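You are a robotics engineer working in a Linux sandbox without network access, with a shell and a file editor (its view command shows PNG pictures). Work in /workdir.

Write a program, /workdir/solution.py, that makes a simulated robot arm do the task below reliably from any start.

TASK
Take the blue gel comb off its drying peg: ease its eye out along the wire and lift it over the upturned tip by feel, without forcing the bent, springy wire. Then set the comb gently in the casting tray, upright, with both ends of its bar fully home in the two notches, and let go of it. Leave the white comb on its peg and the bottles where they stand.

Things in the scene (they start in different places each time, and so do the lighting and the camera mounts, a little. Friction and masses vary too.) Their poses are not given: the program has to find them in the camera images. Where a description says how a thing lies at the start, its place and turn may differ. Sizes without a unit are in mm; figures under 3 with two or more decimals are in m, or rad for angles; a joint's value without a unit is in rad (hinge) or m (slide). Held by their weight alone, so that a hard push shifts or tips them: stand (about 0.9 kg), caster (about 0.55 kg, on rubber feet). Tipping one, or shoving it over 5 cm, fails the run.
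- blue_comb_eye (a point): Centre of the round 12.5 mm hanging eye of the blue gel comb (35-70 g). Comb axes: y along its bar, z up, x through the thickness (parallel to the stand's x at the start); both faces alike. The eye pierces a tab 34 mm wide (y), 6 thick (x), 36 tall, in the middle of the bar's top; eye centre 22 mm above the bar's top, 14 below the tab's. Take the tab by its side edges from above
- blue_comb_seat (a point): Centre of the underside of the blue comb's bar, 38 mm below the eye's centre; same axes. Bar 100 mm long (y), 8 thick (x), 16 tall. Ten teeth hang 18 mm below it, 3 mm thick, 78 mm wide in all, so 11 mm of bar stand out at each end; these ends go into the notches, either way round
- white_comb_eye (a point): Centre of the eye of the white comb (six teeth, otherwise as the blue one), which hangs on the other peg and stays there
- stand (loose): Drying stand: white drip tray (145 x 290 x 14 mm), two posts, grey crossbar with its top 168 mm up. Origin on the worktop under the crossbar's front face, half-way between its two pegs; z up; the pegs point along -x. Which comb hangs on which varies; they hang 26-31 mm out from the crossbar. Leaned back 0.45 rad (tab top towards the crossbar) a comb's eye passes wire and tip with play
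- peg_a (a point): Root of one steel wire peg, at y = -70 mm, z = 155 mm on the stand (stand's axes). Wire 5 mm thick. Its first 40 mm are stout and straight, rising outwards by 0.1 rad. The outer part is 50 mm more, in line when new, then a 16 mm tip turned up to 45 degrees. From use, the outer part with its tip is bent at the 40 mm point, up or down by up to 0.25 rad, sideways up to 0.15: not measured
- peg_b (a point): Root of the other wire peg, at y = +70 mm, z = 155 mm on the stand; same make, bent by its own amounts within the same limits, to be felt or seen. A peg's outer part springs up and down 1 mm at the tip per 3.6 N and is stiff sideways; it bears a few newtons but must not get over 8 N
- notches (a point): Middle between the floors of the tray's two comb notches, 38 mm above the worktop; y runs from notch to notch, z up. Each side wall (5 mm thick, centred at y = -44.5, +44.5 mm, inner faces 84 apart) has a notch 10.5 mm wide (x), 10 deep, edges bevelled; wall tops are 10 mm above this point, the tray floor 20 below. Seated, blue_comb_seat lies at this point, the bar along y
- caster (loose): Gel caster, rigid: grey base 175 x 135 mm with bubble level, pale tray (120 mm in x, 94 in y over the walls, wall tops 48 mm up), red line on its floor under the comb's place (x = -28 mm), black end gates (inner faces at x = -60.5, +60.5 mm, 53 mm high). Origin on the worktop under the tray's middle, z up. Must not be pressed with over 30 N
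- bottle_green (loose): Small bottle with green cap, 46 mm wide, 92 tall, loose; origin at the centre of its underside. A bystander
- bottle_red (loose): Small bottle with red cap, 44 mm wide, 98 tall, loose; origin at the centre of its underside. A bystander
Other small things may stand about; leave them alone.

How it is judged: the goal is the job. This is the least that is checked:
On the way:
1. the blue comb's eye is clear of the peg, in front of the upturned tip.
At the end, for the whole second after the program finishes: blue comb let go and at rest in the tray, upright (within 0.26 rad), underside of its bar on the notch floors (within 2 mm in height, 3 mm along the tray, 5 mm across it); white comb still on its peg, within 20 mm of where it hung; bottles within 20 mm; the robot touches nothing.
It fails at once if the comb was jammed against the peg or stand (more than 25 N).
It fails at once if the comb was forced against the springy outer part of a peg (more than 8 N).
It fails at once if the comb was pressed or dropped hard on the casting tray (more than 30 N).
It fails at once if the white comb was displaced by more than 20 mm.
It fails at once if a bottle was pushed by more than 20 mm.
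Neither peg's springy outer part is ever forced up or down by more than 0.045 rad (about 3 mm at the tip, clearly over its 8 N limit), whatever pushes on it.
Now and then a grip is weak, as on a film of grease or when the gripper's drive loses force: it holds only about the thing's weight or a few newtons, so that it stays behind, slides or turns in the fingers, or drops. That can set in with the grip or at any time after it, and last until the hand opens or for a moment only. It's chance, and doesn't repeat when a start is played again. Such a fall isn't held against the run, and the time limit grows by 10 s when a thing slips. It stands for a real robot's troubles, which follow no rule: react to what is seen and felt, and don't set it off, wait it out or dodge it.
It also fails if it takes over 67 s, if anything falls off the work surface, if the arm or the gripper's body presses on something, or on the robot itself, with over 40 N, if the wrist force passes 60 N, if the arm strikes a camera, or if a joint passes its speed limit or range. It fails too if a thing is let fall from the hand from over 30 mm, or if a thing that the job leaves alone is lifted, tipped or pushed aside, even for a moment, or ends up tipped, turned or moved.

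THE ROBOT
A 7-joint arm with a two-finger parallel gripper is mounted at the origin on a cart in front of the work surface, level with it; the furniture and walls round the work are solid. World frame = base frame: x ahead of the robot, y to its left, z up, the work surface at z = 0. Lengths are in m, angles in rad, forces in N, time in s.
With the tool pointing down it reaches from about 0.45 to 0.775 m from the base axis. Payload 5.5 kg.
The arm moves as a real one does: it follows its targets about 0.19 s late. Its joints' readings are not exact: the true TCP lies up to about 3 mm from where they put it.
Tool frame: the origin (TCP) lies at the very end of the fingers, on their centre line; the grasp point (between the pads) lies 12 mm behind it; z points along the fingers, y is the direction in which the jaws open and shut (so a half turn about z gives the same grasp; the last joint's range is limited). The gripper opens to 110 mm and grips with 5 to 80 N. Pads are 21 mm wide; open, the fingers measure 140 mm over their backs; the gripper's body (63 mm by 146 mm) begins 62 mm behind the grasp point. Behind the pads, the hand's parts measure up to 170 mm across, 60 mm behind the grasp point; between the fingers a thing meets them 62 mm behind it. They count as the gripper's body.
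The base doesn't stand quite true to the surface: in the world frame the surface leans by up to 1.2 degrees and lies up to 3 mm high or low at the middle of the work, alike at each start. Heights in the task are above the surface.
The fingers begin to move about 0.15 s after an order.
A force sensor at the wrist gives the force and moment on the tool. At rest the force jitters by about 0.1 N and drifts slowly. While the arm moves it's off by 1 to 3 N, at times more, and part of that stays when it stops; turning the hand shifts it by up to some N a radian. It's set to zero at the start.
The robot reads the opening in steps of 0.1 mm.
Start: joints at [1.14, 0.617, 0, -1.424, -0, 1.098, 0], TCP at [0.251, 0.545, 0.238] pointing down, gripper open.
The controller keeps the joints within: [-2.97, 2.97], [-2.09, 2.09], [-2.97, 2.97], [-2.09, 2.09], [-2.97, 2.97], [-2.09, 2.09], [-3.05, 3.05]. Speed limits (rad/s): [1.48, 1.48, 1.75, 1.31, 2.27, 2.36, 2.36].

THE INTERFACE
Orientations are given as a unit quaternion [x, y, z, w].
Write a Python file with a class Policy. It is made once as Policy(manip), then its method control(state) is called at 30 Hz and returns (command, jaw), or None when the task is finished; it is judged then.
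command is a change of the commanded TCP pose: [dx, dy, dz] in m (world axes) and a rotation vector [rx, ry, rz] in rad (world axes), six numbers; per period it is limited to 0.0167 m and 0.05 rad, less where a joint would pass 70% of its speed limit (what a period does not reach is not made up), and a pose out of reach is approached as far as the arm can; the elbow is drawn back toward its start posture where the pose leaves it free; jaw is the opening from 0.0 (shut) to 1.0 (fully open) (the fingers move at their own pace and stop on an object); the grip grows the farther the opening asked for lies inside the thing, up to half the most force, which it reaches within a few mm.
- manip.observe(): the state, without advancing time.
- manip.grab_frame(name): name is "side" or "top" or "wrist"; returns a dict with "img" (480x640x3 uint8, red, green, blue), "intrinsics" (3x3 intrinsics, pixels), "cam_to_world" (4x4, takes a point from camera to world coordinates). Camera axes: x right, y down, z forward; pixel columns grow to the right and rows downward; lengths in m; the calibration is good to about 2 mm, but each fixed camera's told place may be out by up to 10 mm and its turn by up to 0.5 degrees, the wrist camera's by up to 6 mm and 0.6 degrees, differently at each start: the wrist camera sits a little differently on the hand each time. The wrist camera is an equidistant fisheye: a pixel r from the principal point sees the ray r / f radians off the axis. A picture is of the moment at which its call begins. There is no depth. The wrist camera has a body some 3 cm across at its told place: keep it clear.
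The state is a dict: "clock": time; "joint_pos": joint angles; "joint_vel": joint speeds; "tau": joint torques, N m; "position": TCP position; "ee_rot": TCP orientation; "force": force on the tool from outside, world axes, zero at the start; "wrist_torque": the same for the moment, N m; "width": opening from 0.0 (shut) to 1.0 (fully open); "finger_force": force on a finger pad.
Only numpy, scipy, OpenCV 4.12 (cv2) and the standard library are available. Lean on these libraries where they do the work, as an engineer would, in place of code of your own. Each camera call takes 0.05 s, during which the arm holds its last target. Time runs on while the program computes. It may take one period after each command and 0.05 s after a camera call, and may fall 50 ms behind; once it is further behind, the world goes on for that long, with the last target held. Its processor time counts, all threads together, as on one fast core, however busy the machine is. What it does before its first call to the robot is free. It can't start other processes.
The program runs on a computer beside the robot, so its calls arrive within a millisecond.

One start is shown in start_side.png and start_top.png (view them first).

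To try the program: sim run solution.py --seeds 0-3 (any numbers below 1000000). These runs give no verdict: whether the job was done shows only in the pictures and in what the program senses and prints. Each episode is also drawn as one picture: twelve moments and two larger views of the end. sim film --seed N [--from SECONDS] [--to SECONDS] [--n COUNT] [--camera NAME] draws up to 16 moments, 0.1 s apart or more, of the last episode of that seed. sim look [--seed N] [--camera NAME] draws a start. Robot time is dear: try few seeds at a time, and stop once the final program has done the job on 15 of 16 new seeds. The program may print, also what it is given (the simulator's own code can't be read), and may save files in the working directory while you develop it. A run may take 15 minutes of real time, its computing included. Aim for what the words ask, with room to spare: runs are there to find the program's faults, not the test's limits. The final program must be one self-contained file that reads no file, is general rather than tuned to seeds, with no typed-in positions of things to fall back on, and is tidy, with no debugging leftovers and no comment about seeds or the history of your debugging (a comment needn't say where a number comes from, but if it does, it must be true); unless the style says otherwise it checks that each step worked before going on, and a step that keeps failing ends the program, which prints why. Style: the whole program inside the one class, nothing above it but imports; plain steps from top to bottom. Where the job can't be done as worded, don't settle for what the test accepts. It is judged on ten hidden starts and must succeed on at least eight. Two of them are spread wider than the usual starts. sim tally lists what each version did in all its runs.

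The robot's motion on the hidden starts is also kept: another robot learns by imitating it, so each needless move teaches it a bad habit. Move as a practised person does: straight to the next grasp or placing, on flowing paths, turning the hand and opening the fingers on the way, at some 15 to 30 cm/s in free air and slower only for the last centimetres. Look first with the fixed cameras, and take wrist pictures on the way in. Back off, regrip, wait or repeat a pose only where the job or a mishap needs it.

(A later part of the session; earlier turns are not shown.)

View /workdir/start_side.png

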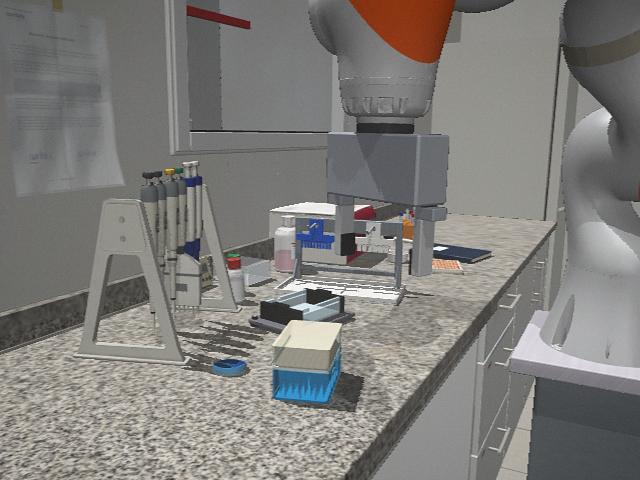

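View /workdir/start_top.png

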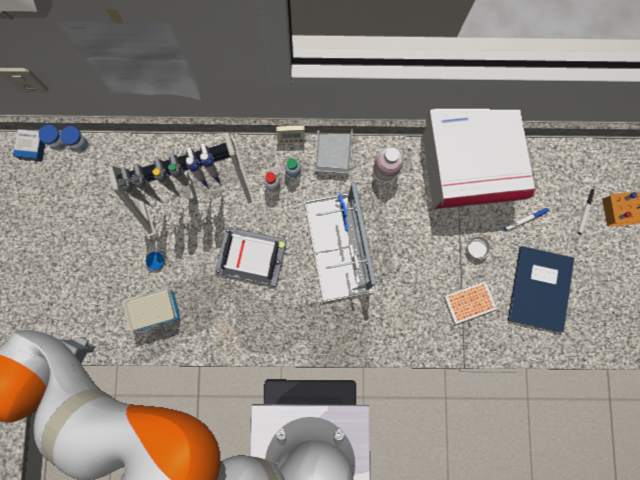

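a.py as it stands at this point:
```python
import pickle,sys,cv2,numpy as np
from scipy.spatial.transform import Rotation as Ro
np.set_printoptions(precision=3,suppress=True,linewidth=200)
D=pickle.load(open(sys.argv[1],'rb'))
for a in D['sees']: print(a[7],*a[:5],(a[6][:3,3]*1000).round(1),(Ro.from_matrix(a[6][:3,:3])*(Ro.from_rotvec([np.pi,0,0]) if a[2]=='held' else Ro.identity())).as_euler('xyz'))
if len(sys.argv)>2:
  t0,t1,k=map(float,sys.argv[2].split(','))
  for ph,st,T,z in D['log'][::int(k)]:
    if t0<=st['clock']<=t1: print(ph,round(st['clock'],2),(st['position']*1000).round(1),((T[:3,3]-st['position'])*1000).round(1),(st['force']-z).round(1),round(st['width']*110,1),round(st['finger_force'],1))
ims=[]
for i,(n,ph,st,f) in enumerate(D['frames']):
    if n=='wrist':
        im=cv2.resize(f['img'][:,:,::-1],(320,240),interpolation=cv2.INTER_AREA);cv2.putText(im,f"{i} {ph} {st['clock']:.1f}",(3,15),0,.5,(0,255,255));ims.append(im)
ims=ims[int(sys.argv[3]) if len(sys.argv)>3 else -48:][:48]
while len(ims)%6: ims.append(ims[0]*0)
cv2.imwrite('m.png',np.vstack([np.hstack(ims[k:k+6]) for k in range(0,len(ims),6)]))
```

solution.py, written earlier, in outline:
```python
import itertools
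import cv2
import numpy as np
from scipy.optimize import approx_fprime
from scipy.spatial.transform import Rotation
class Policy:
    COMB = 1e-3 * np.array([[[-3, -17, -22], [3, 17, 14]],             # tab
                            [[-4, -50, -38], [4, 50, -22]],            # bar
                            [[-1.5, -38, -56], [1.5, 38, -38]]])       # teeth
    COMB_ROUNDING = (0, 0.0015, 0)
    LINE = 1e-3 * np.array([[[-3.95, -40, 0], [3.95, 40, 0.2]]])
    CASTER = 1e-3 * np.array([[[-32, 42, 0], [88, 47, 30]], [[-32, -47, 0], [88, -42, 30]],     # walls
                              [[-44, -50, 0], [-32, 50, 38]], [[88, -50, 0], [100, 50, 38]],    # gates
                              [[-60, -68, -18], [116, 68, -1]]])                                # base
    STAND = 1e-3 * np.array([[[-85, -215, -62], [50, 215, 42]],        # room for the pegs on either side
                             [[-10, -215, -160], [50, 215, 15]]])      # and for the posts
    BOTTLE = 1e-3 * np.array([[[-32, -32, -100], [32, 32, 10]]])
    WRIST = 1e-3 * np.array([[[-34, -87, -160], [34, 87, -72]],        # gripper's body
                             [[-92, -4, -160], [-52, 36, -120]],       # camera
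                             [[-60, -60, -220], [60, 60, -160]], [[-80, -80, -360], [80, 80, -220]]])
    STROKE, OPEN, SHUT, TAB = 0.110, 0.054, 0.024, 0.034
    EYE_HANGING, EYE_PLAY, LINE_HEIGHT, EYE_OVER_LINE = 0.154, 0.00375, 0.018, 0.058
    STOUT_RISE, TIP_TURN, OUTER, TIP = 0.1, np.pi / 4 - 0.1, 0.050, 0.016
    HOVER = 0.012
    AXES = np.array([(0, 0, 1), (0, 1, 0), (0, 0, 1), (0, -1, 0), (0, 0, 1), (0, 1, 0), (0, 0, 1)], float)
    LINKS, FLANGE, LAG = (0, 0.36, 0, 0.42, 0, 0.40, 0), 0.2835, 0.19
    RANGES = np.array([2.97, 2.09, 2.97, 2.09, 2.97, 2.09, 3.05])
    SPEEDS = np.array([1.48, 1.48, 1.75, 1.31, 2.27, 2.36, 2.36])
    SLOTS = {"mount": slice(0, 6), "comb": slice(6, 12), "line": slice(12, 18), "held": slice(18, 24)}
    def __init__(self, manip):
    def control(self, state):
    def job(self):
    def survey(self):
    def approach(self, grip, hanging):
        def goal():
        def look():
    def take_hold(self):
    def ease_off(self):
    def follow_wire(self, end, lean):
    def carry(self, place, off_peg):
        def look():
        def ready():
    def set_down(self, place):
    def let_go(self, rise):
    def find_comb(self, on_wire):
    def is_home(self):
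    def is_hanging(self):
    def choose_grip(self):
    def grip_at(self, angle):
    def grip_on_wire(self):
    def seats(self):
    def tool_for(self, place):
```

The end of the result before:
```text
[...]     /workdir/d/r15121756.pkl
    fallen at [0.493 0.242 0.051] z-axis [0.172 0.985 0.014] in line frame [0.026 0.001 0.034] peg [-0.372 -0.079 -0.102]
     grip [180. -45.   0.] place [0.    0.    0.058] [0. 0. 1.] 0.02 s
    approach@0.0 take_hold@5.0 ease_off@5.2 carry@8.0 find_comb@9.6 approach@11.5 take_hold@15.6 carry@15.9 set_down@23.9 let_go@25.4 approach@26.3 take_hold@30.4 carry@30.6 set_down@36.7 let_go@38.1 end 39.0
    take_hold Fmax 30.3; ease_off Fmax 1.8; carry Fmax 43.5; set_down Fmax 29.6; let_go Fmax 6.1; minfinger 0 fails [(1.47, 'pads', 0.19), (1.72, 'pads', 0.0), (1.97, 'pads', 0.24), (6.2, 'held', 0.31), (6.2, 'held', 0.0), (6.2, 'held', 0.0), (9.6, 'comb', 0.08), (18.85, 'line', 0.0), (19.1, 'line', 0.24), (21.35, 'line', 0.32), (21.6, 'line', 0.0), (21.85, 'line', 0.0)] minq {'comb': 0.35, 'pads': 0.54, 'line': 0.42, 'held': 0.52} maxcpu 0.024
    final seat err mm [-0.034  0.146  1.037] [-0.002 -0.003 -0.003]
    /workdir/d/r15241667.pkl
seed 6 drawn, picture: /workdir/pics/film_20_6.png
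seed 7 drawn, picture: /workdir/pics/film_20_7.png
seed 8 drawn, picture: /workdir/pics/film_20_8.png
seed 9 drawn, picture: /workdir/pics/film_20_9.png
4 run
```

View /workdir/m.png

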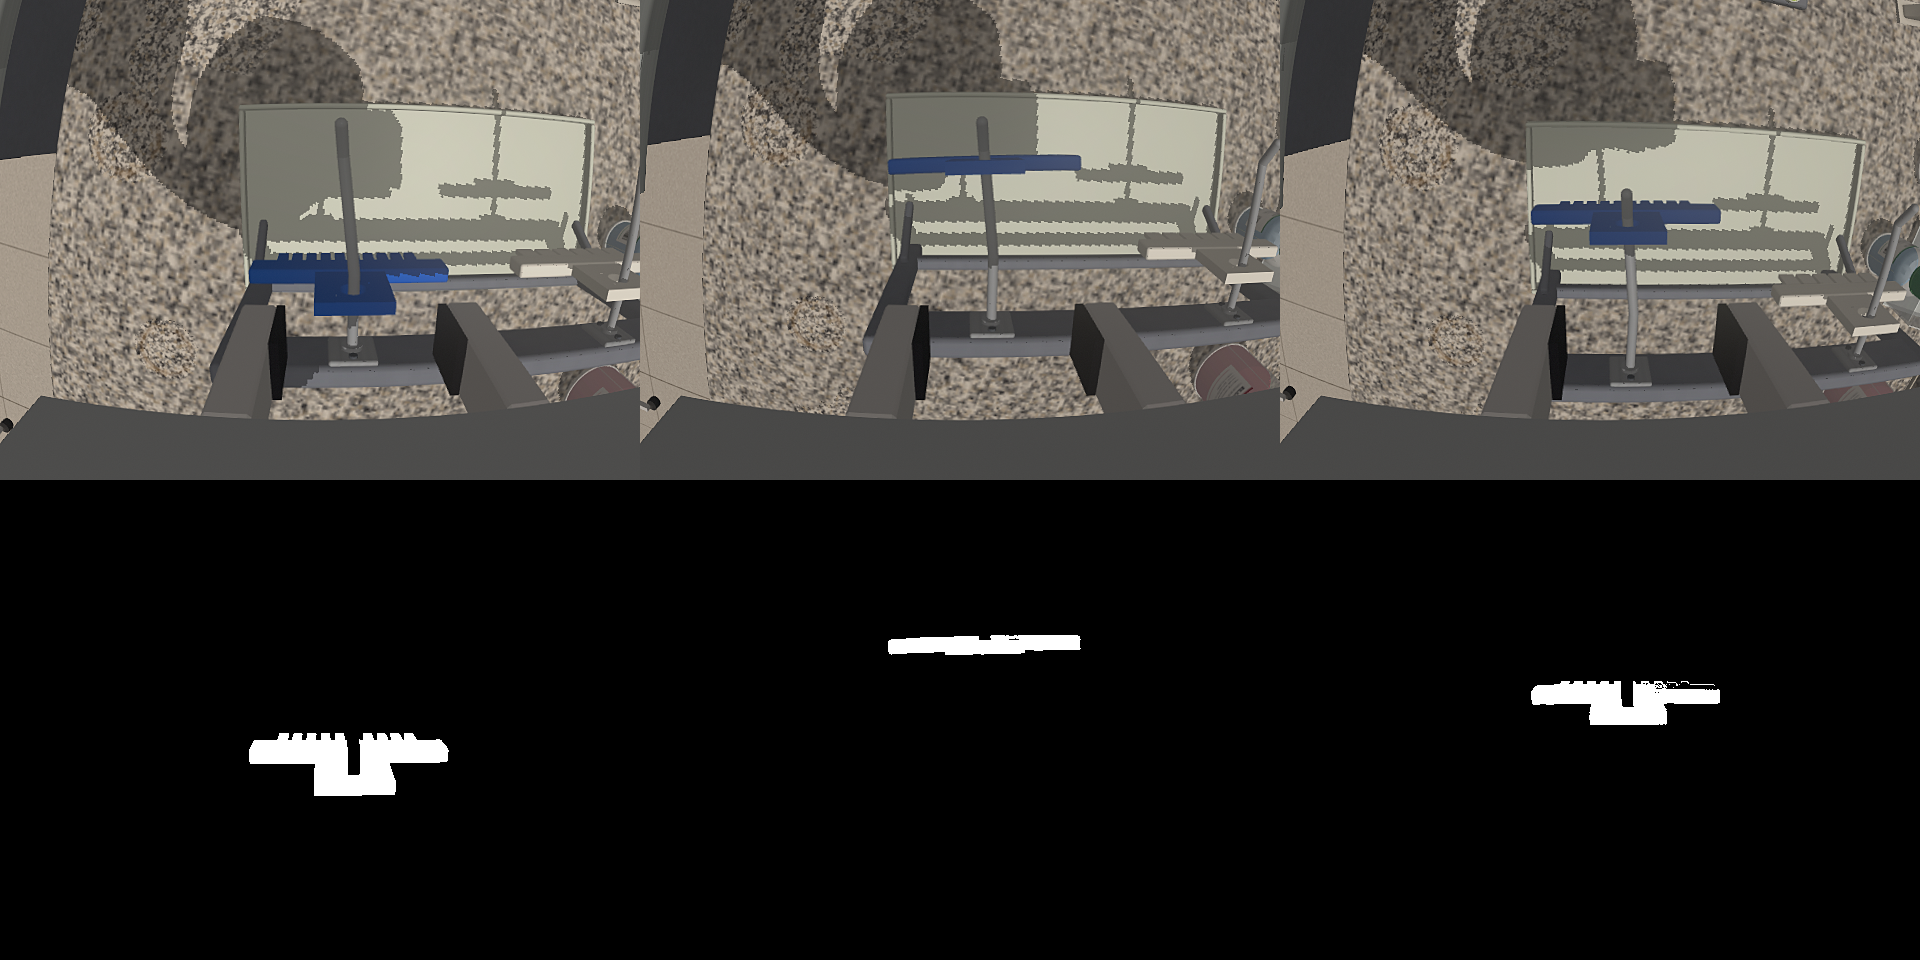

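```bash
cd /workdir; python3 - <<'E'
import pickle,cv2,numpy as np
from solution import Policy
out=[]
for fn,i,name in (('r15121756',1,'pads'),('r15121756',2,'pads'),('r15121756',4,'line'),('r15121756',14,'held'),('r15225052',3,'line'),('r15075614',-1,'comb')):
    F=pickle.load(open(f'd/{fn}.pkl','rb'))['frames']
    im=F[i][3]['img'];m=Policy.colours(name,F[i][3])[0];print(fn,i,F[i][2]['clock'],np.median(im[450:,100:540,1]))
    im=im[:,:,::-1].copy();c,_=cv2.findContours(m.astype(np.uint8),cv2.RETR_LIST,cv2.CHAIN_APPROX_NONE);cv2.drawContours(im,c,-1,(0,255,0));out.append(im)
cv2.imwrite('m2.png',np.vstack([np.hstack(out[:3]),np.hstack(out[3:])]))
E
python3 a.py d/r15241667.pkl 13,25,5 24| grep -v "find_comb comb" | awk '$1~/[a-z]/ || $2<16'
```

View /workdir/m2.png

View /workdir/m.png

```text
r15121756 1 0.05 55.0
r15121756 2 1.4667 56.0
r15121756 4 1.9667 62.0
r15121756 14 6.2 58.0
r15225052 3 2.4167 65.0
r15075614 -1 11.0 56.0
1 0.05  pads True 0.54 [ -72.1   19.4 -135.4] [-0.288 -0.001 -1.57 ]
2 1.47 approach pads False 0.19 [ -72.1   19.4 -135.4] [-0.288 -0.001 -1.57 ]
2 1.47 approach line True 1.0 [501.7 264.5  10.8] [-0.001  0.01  -1.734]
3 1.72 approach pads False 0.0 [ -72.2   19.5 -135.3] [-0.29  -0.    -1.571]
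3 1.72 approach line True 0.82 [499.3 266.8  13.8] [ 0.001  0.021 -1.733]
4 1.97 approach pads False 0.24 [ -72.1   19.3 -135.5] [-0.288 -0.002 -1.57 ]
4 1.97 approach line True 0.51 [498.3 267.2  15. ] [ 0.003  0.026 -1.733]
5 3.38 approach comb True 0.64 [ 514.3 -138.   148.7] [ 0.003  0.043 -1.726]
6 3.63 approach comb True 0.7 [ 514.3 -138.   149.9] [ 0.002  0.065 -1.726]
7 3.88 approach comb True 0.72 [ 514.2 -137.1  149.7] [ 0.     0.075 -1.727]
8 4.13 approach comb True 0.66 [ 514.2 -137.1  149.7] [-0.     0.076 -1.727]
9 4.38 approach comb True 0.73 [ 514.1 -137.5  149.7] [-0.     0.073 -1.726]
11 5.25 take_hold held True 0.62 [ -0.1  -0.1 -17.4] [ 0.002  0.006 -0.001]
12 5.57 ease_off held True 0.62 [ -0.   -0.  -17.3] [ 0.003  0.006 -0.001]
13 5.88 ease_off held True 0.58 [ -0.1  -0.1 -17.3] [ 0.002  0.007 -0.001]
14 6.2 ease_off held True 0.52 [ -0.1  -0.  -17.4] [ 0.003  0.007 -0.001]
14 6.2 ease_off held True 0.54 [ -0.1  -0.  -17.4] [ 0.003  0.006 -0.001]
14 6.2 ease_off held False 0.31 [ -0.1  -0.1 -17.3] [ 0.002  0.307 -0.   ]
14 6.2 ease_off held True 0.52 [ -0.1  -0.  -17.4] [ 0.003  0.007 -0.001]
14 6.2 ease_off held False 0.0 [ -0.1  -0.1 -17.3] [0.002 0.607 0.   ]
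14 6.2 ease_off held False 0.0 [ -0.1  -0.1 -17.3] [ 0.002 -0.593 -0.002]
15 6.52 ease_off held True 0.75 [ -0.   -0.1 -17.4] [0.002 0.005 0.   ]
16 6.83 ease_off held True 0.77 [  0.1  -0.2 -17.4] [0.    0.003 0.001]
17 7.15 ease_off held True 0.8 [ -0.   -0.3 -17.4] [-0.003  0.005  0.001]
18 7.47 ease_off held True 0.86 [  0.   -0.3 -17.3] [-0.003  0.005  0.002]
19 7.78 ease_off held True 0.86 [ -0.   -0.3 -17.4] [-0.004  0.006  0.002]
20 8.23 carry held True 0.88 [  0.   -0.3 -17.3] [-0.003  0.005  0.002]
21 8.48 carry held True 0.88 [  0.1  -0.3 -17.3] [-0.003  0.004  0.002]
22 8.73 carry held True 0.88 [  0.1  -0.3 -17.3] [-0.003  0.004  0.002]
23 8.98 carry held True 0.86 [  0.1  -0.3 -17.4] [-0.004  0.004  0.002]
24 9.23 carry held True 0.88 [  0.   -0.3 -17.4] [-0.003  0.004  0.002]
24 9.23 carry line True 1.0 [496.3 271.3  16. ] [ 0.001  0.013 -1.734]
25 9.48 carry held True 0.88 [ -0.2  -0.6 -16.8] [-0.01   0.009  0.005]
25 9.48 carry line True 0.72 [496.3 271.1  16.7] [ 0.002  0.012 -1.735]
26 9.6 carry comb False 0.08 [501.1 215.8 179.5] [-0.008  0.059 -1.735]
29 12.17 approach comb True 0.76 [383.3 284.2   2. ] [0.95  1.557 0.288]
30 12.42 approach comb True 0.73 [382.7 283.3   1.4] [1.476 1.562 0.815]
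31 12.67 approach comb True 0.84 [382.5 282.8   1.1] [2.374 1.56  1.715]
32 12.92 approach comb True 0.9 [382.7 283.2   1.8] [0.719 1.567 0.062]
33 13.17 approach comb True 0.86 [382.8 283.3   2.1] [-0.053  1.557 -0.71 ]
34 13.42 approach comb True 0.88 [383.4 283.1   2.3] [ 0.101  1.551 -0.557]
35 13.67 approach comb True 0.88 [383.7 282.9   2.1] [ 0.187  1.552 -0.472]
36 13.92 approach comb True 0.92 [383.7 282.8   2. ] [ 0.314  1.554 -0.346]
37 15.87 take_hold held True 0.87 [ 3.7 -0.3 -3. ] [ 2.784 -1.554 -2.797]
approach 13.07 [403.4 260.7 238.4] [-18.2  18.8 -26.3] [-0.9  1.5  2.2] 46.0 0.0
approach 13.28 [387.3 277.7 209.8] [ -7.7   7.9 -44.8] [-0.6  1.   1.3] 46.0 0.0
approach 13.5 [381.3 284.5 166.5] [ -1.3   1.1 -44.3] [-1.3  1.3 -3.3] 46.0 0.0
approach 13.67 [380.8 285.7 132.4] [ -0.5  -0.2 -50.5] [-0.2  0.4  0.2] 46.0 0.0
approach 13.88 [380.8 285.8  87. ] [ -0.3  -0.5 -45.6] [-0.3  1.   1.6] 46.0 0.0
approach 14.1 [380.7 285.5  46.4] [ -0.1  -0.2 -32.1] [-1.2  2.3  1.1] 46.0 0.0
approach 14.27 [380.5 285.2  22.3] [  0.1   0.1 -15.2] [-1.4  1.3 -1.4] 46.0 0.0
approach 14.43 [380.4 285.   10.8] [ 0.2  0.3 -4.8] [0.2 0.  0.5] 46.0 0.0
approach 14.6 [380.4 285.    7. ] [ 0.2  0.3 -2.7] [-0.1 -0.1  0.5] 46.0 0.0
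approach 14.77 [380.5 285.    4.9] [ 0.2  0.2 -2.2] [-0.2 -0.3  0.6] 46.0 0.0
approach 14.93 [380.5 285.    3.2] [ 0.2  0.3 -2. ] [-0.   0.1  0.5] 46.0 0.0
approach 15.1 [380.4 285.    1.7] [ 0.2  0.3 -1.5] [-0.3  0.6  0.2] 46.0 0.0
approach 15.27 [380.5 285.    0.5] [ 0.2  0.3 -1.1] [-0.   0.2  0.4] 46.0 0.0
approach 15.43 [380.5 285.   -0.2] [ 0.1  0.2 -0.7] [-4.7 -3.7 21.5] 46.0 10.6
approach 15.6 [380.5 285.   -0.3] [ 0.1  0.2 -0.6] [-9.3 -7.1 41.2] 45.9 20.4
take_hold 15.77 [380.5 285.   -0.3] [ 0.1  0.2 -0.6] [-1.2 -1.1  4.8] 45.9 22.4
carry 15.98 [381.2 285.8  -0.3] [-0.6 -0.5  4.7] [ 10.1  10.7 -12.9] 33.5 39.7
carry 16.15 [380.4 284.9   3.4] [ 0.2  0.3 17.1] [  8.8   7.1 -41.3] 33.4 40.0
carry 16.32 [380.5 285.   16.6] [ 0.2  0.3 26.9] [  8.7   6.8 -40.5] 33.4 40.0
carry 16.48 [380.6 285.   37.3] [ 0.   0.2 32.4] [  8.6   7.4 -41.3] 33.4 40.0
carry 16.65 [380.7 285.1  62. ] [-0.1  0.1 33.1] [  9.2   7.2 -40.7] 33.4 40.0
carry 16.82 [380.8 285.1  87.2] [-0.1  0.1 28.7] [  9.    7.3 -40.6] 33.4 40.0
carry 16.98 [380.7 285.1 108.9] [-0.1  0.1 19.3] [  8.8   6.5 -41.5] 33.4 40.0
carry 17.15 [380.7 285.1 123.3] [0.  0.2 6.7] [  9.3   7.1 -39.6] 33.4 40.0
carry 17.32 [380.6 285.  128.6] [0.6 0.  2. ] [  8.8   6.4 -40.8] 33.4 40.0
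carry 17.53 [381.  284.7 130.4] [ 1.5 -0.3  1.8] [  8.9   6.8 -40.7] 33.4 40.0
carry 17.75 [382.3 284.2 132.1] [ 2.4 -0.6  2.5] [  8.8   6.9 -40.7] 33.4 40.0
carry 17.97 [384.4 283.3 134.4] [ 3.1 -0.9  3.1] [  9.2   7.6 -40.1] 33.4 40.0
carry 18.18 [387.4 282.1 137.4] [ 3.5 -1.1  3.3] [  8.6   7.4 -40.1] 33.4 40.0
carry 18.35 [389.9 281.  139.9] [ 4.4 -1.4  3.9] [  8.5   6.7 -39.8] 33.4 40.0
carry 18.57 [393.7 279.5 143.4] [ 5.1 -1.7  4.2] [  8.5   6.8 -41. ] 33.4 40.0
carry 18.78 [398.  277.7 147.1] [ 5.7 -2.   4.3] [  8.8   5.6 -40.5] 33.4 40.0
carry 19.0 [403.  275.6 150.9] [ 5.9 -2.   3.9] [  8.5   7.1 -40.7] 33.4 40.0
carry 19.22 [408.4 273.4 154.5] [ 5.6 -1.9  3.3] [  8.3   5.6 -40.2] 33.4 40.0
carry 19.43 [414.  271.1 157.7] [ 5.6 -2.3  2.7] [  9.1   6.4 -40.2] 33.4 40.0
carry 19.6 [418.3 269.1 159.8] [ 7.3 -3.2  2.7] [  7.9   5.5 -40.5] 33.4 40.0
carry 19.82 [424.4 266.1 161.9] [ 7.2 -2.9  1.7] [  9.4   7.2 -39.9] 33.4 40.0
carry 20.03 [430.5 263.3 163.3] [ 7.  -2.7  0.7] [  9.4   6.  -41. ] 33.4 40.0
carry 20.25 [436.7 260.6 163.8] [ 6.6 -2.4  0.2] [  8.6   5.5 -40.7] 33.4 40.0
carry 20.47 [442.9 257.9 163.9] [ 6.2 -2.3  0.1] [ 10.4   5.6 -39.5] 33.4 40.0
carry 20.68 [449.  255.3 163.9] [ 5.9 -2.1  0.1] [  9.1   5.8 -39.9] 33.4 40.0
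carry 20.85 [453.5 253.4 163.9] [ 7.1 -2.6  0.1] [  8.7   7.1 -40.5] 33.4 40.0
carry 21.07 [459.5 250.9 164. ] [ 6.6 -2.4  0. ] [  8.3   5.7 -40. ] 33.4 40.0
carry 21.28 [465.1 248.6 164. ] [ 6.1 -2.3  0. ] [  7.7   5.8 -41. ] 33.4 40.0
carry 21.5 [470.4 246.2 164. ] [ 5.6 -2.   0. ] [  6.3   5.7 -40.5] 33.4 40.0
carry 21.72 [475.4 244.1 164. ] [ 4.9 -1.8  0. ] [  8.1   5.8 -40.8] 33.4 40.0
carry 21.93 [479.8 242.3 164. ] [ 4.  -1.4  0. ] [  7.5   6.7 -40.3] 33.4 40.0
carry 22.1 [482.7 241.  164. ] [ 3.8 -1.3  0. ] [  7.5   6.4 -40.2] 33.4 40.0
carry 22.32 [485.9 239.7 164. ] [ 3.1 -1.   0. ] [  6.5   6.8 -40.4] 33.4 40.0
carry 22.53 [488.5 238.5 163.7] [ 2.2 -0.6 -5.1] [  7.6   6.7 -39.7] 33.4 40.0
carry 22.75 [490.4 237.7 158.4] [  1.3  -0.2 -13.9] [  7.6   6.  -38.7] 33.4 40.0
carry 22.97 [491.4 237.3 144.9] [  0.5   0.2 -19.7] [  7.8   7.4 -41.6] 33.4 40.0
carry 23.18 [491.7 237.1 125.7] [  0.1   0.3 -21.9] [  6.7   5.8 -41.2] 33.4 40.0
carry 23.35 [491.9 237.2 110.1] [  0.    0.3 -22. ] [  7.6   5.5 -41.3] 33.4 40.0
carry 23.57 [491.8 237.2  90.1] [  0.    0.3 -18.8] [  7.6   6.5 -39.3] 33.4 40.0
carry 23.78 [491.8 237.3  73.5] [  0.1   0.2 -11.5] [  7.8   6.8 -41.1] 33.4 40.0
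set_down 24.0 [491.7 237.3  63.4] [ 0.9  0.7 -3.5] [  4.    3.  -20.2] 33.4 40.0
set_down 24.17 [492.2 237.7  60.7] [ 0.7  0.5 -2.8] [ 0.7  0.5 -3.1] 33.4 40.0
set_down 24.33 [492.7 238.1  58.6] [ 0.2  0.2 -2.5] [ 0.7  0.4 -2. ] 33.4 40.0
set_down 24.5 [492.8 238.1  56.6] [ 0.1  0.1 -2.3] [ 1.   0.3 -2.3] 33.4 40.0
set_down 24.67 [492.8 238.1  54.8] [ 0.1  0.1 -2.1] [ 0.7  0.2 -1.9] 33.4 40.0
set_down 24.83 [492.8 238.2  53.2] [ 0.1  0.  -2. ] [ 0.4  0.7 -2.2] 33.4 40.0
set_down 25.0 [492.8 238.2  51.7] [ 0.1  0.  -1.5] [ 0.3  0.5 -2.2] 33.4 40.0
```

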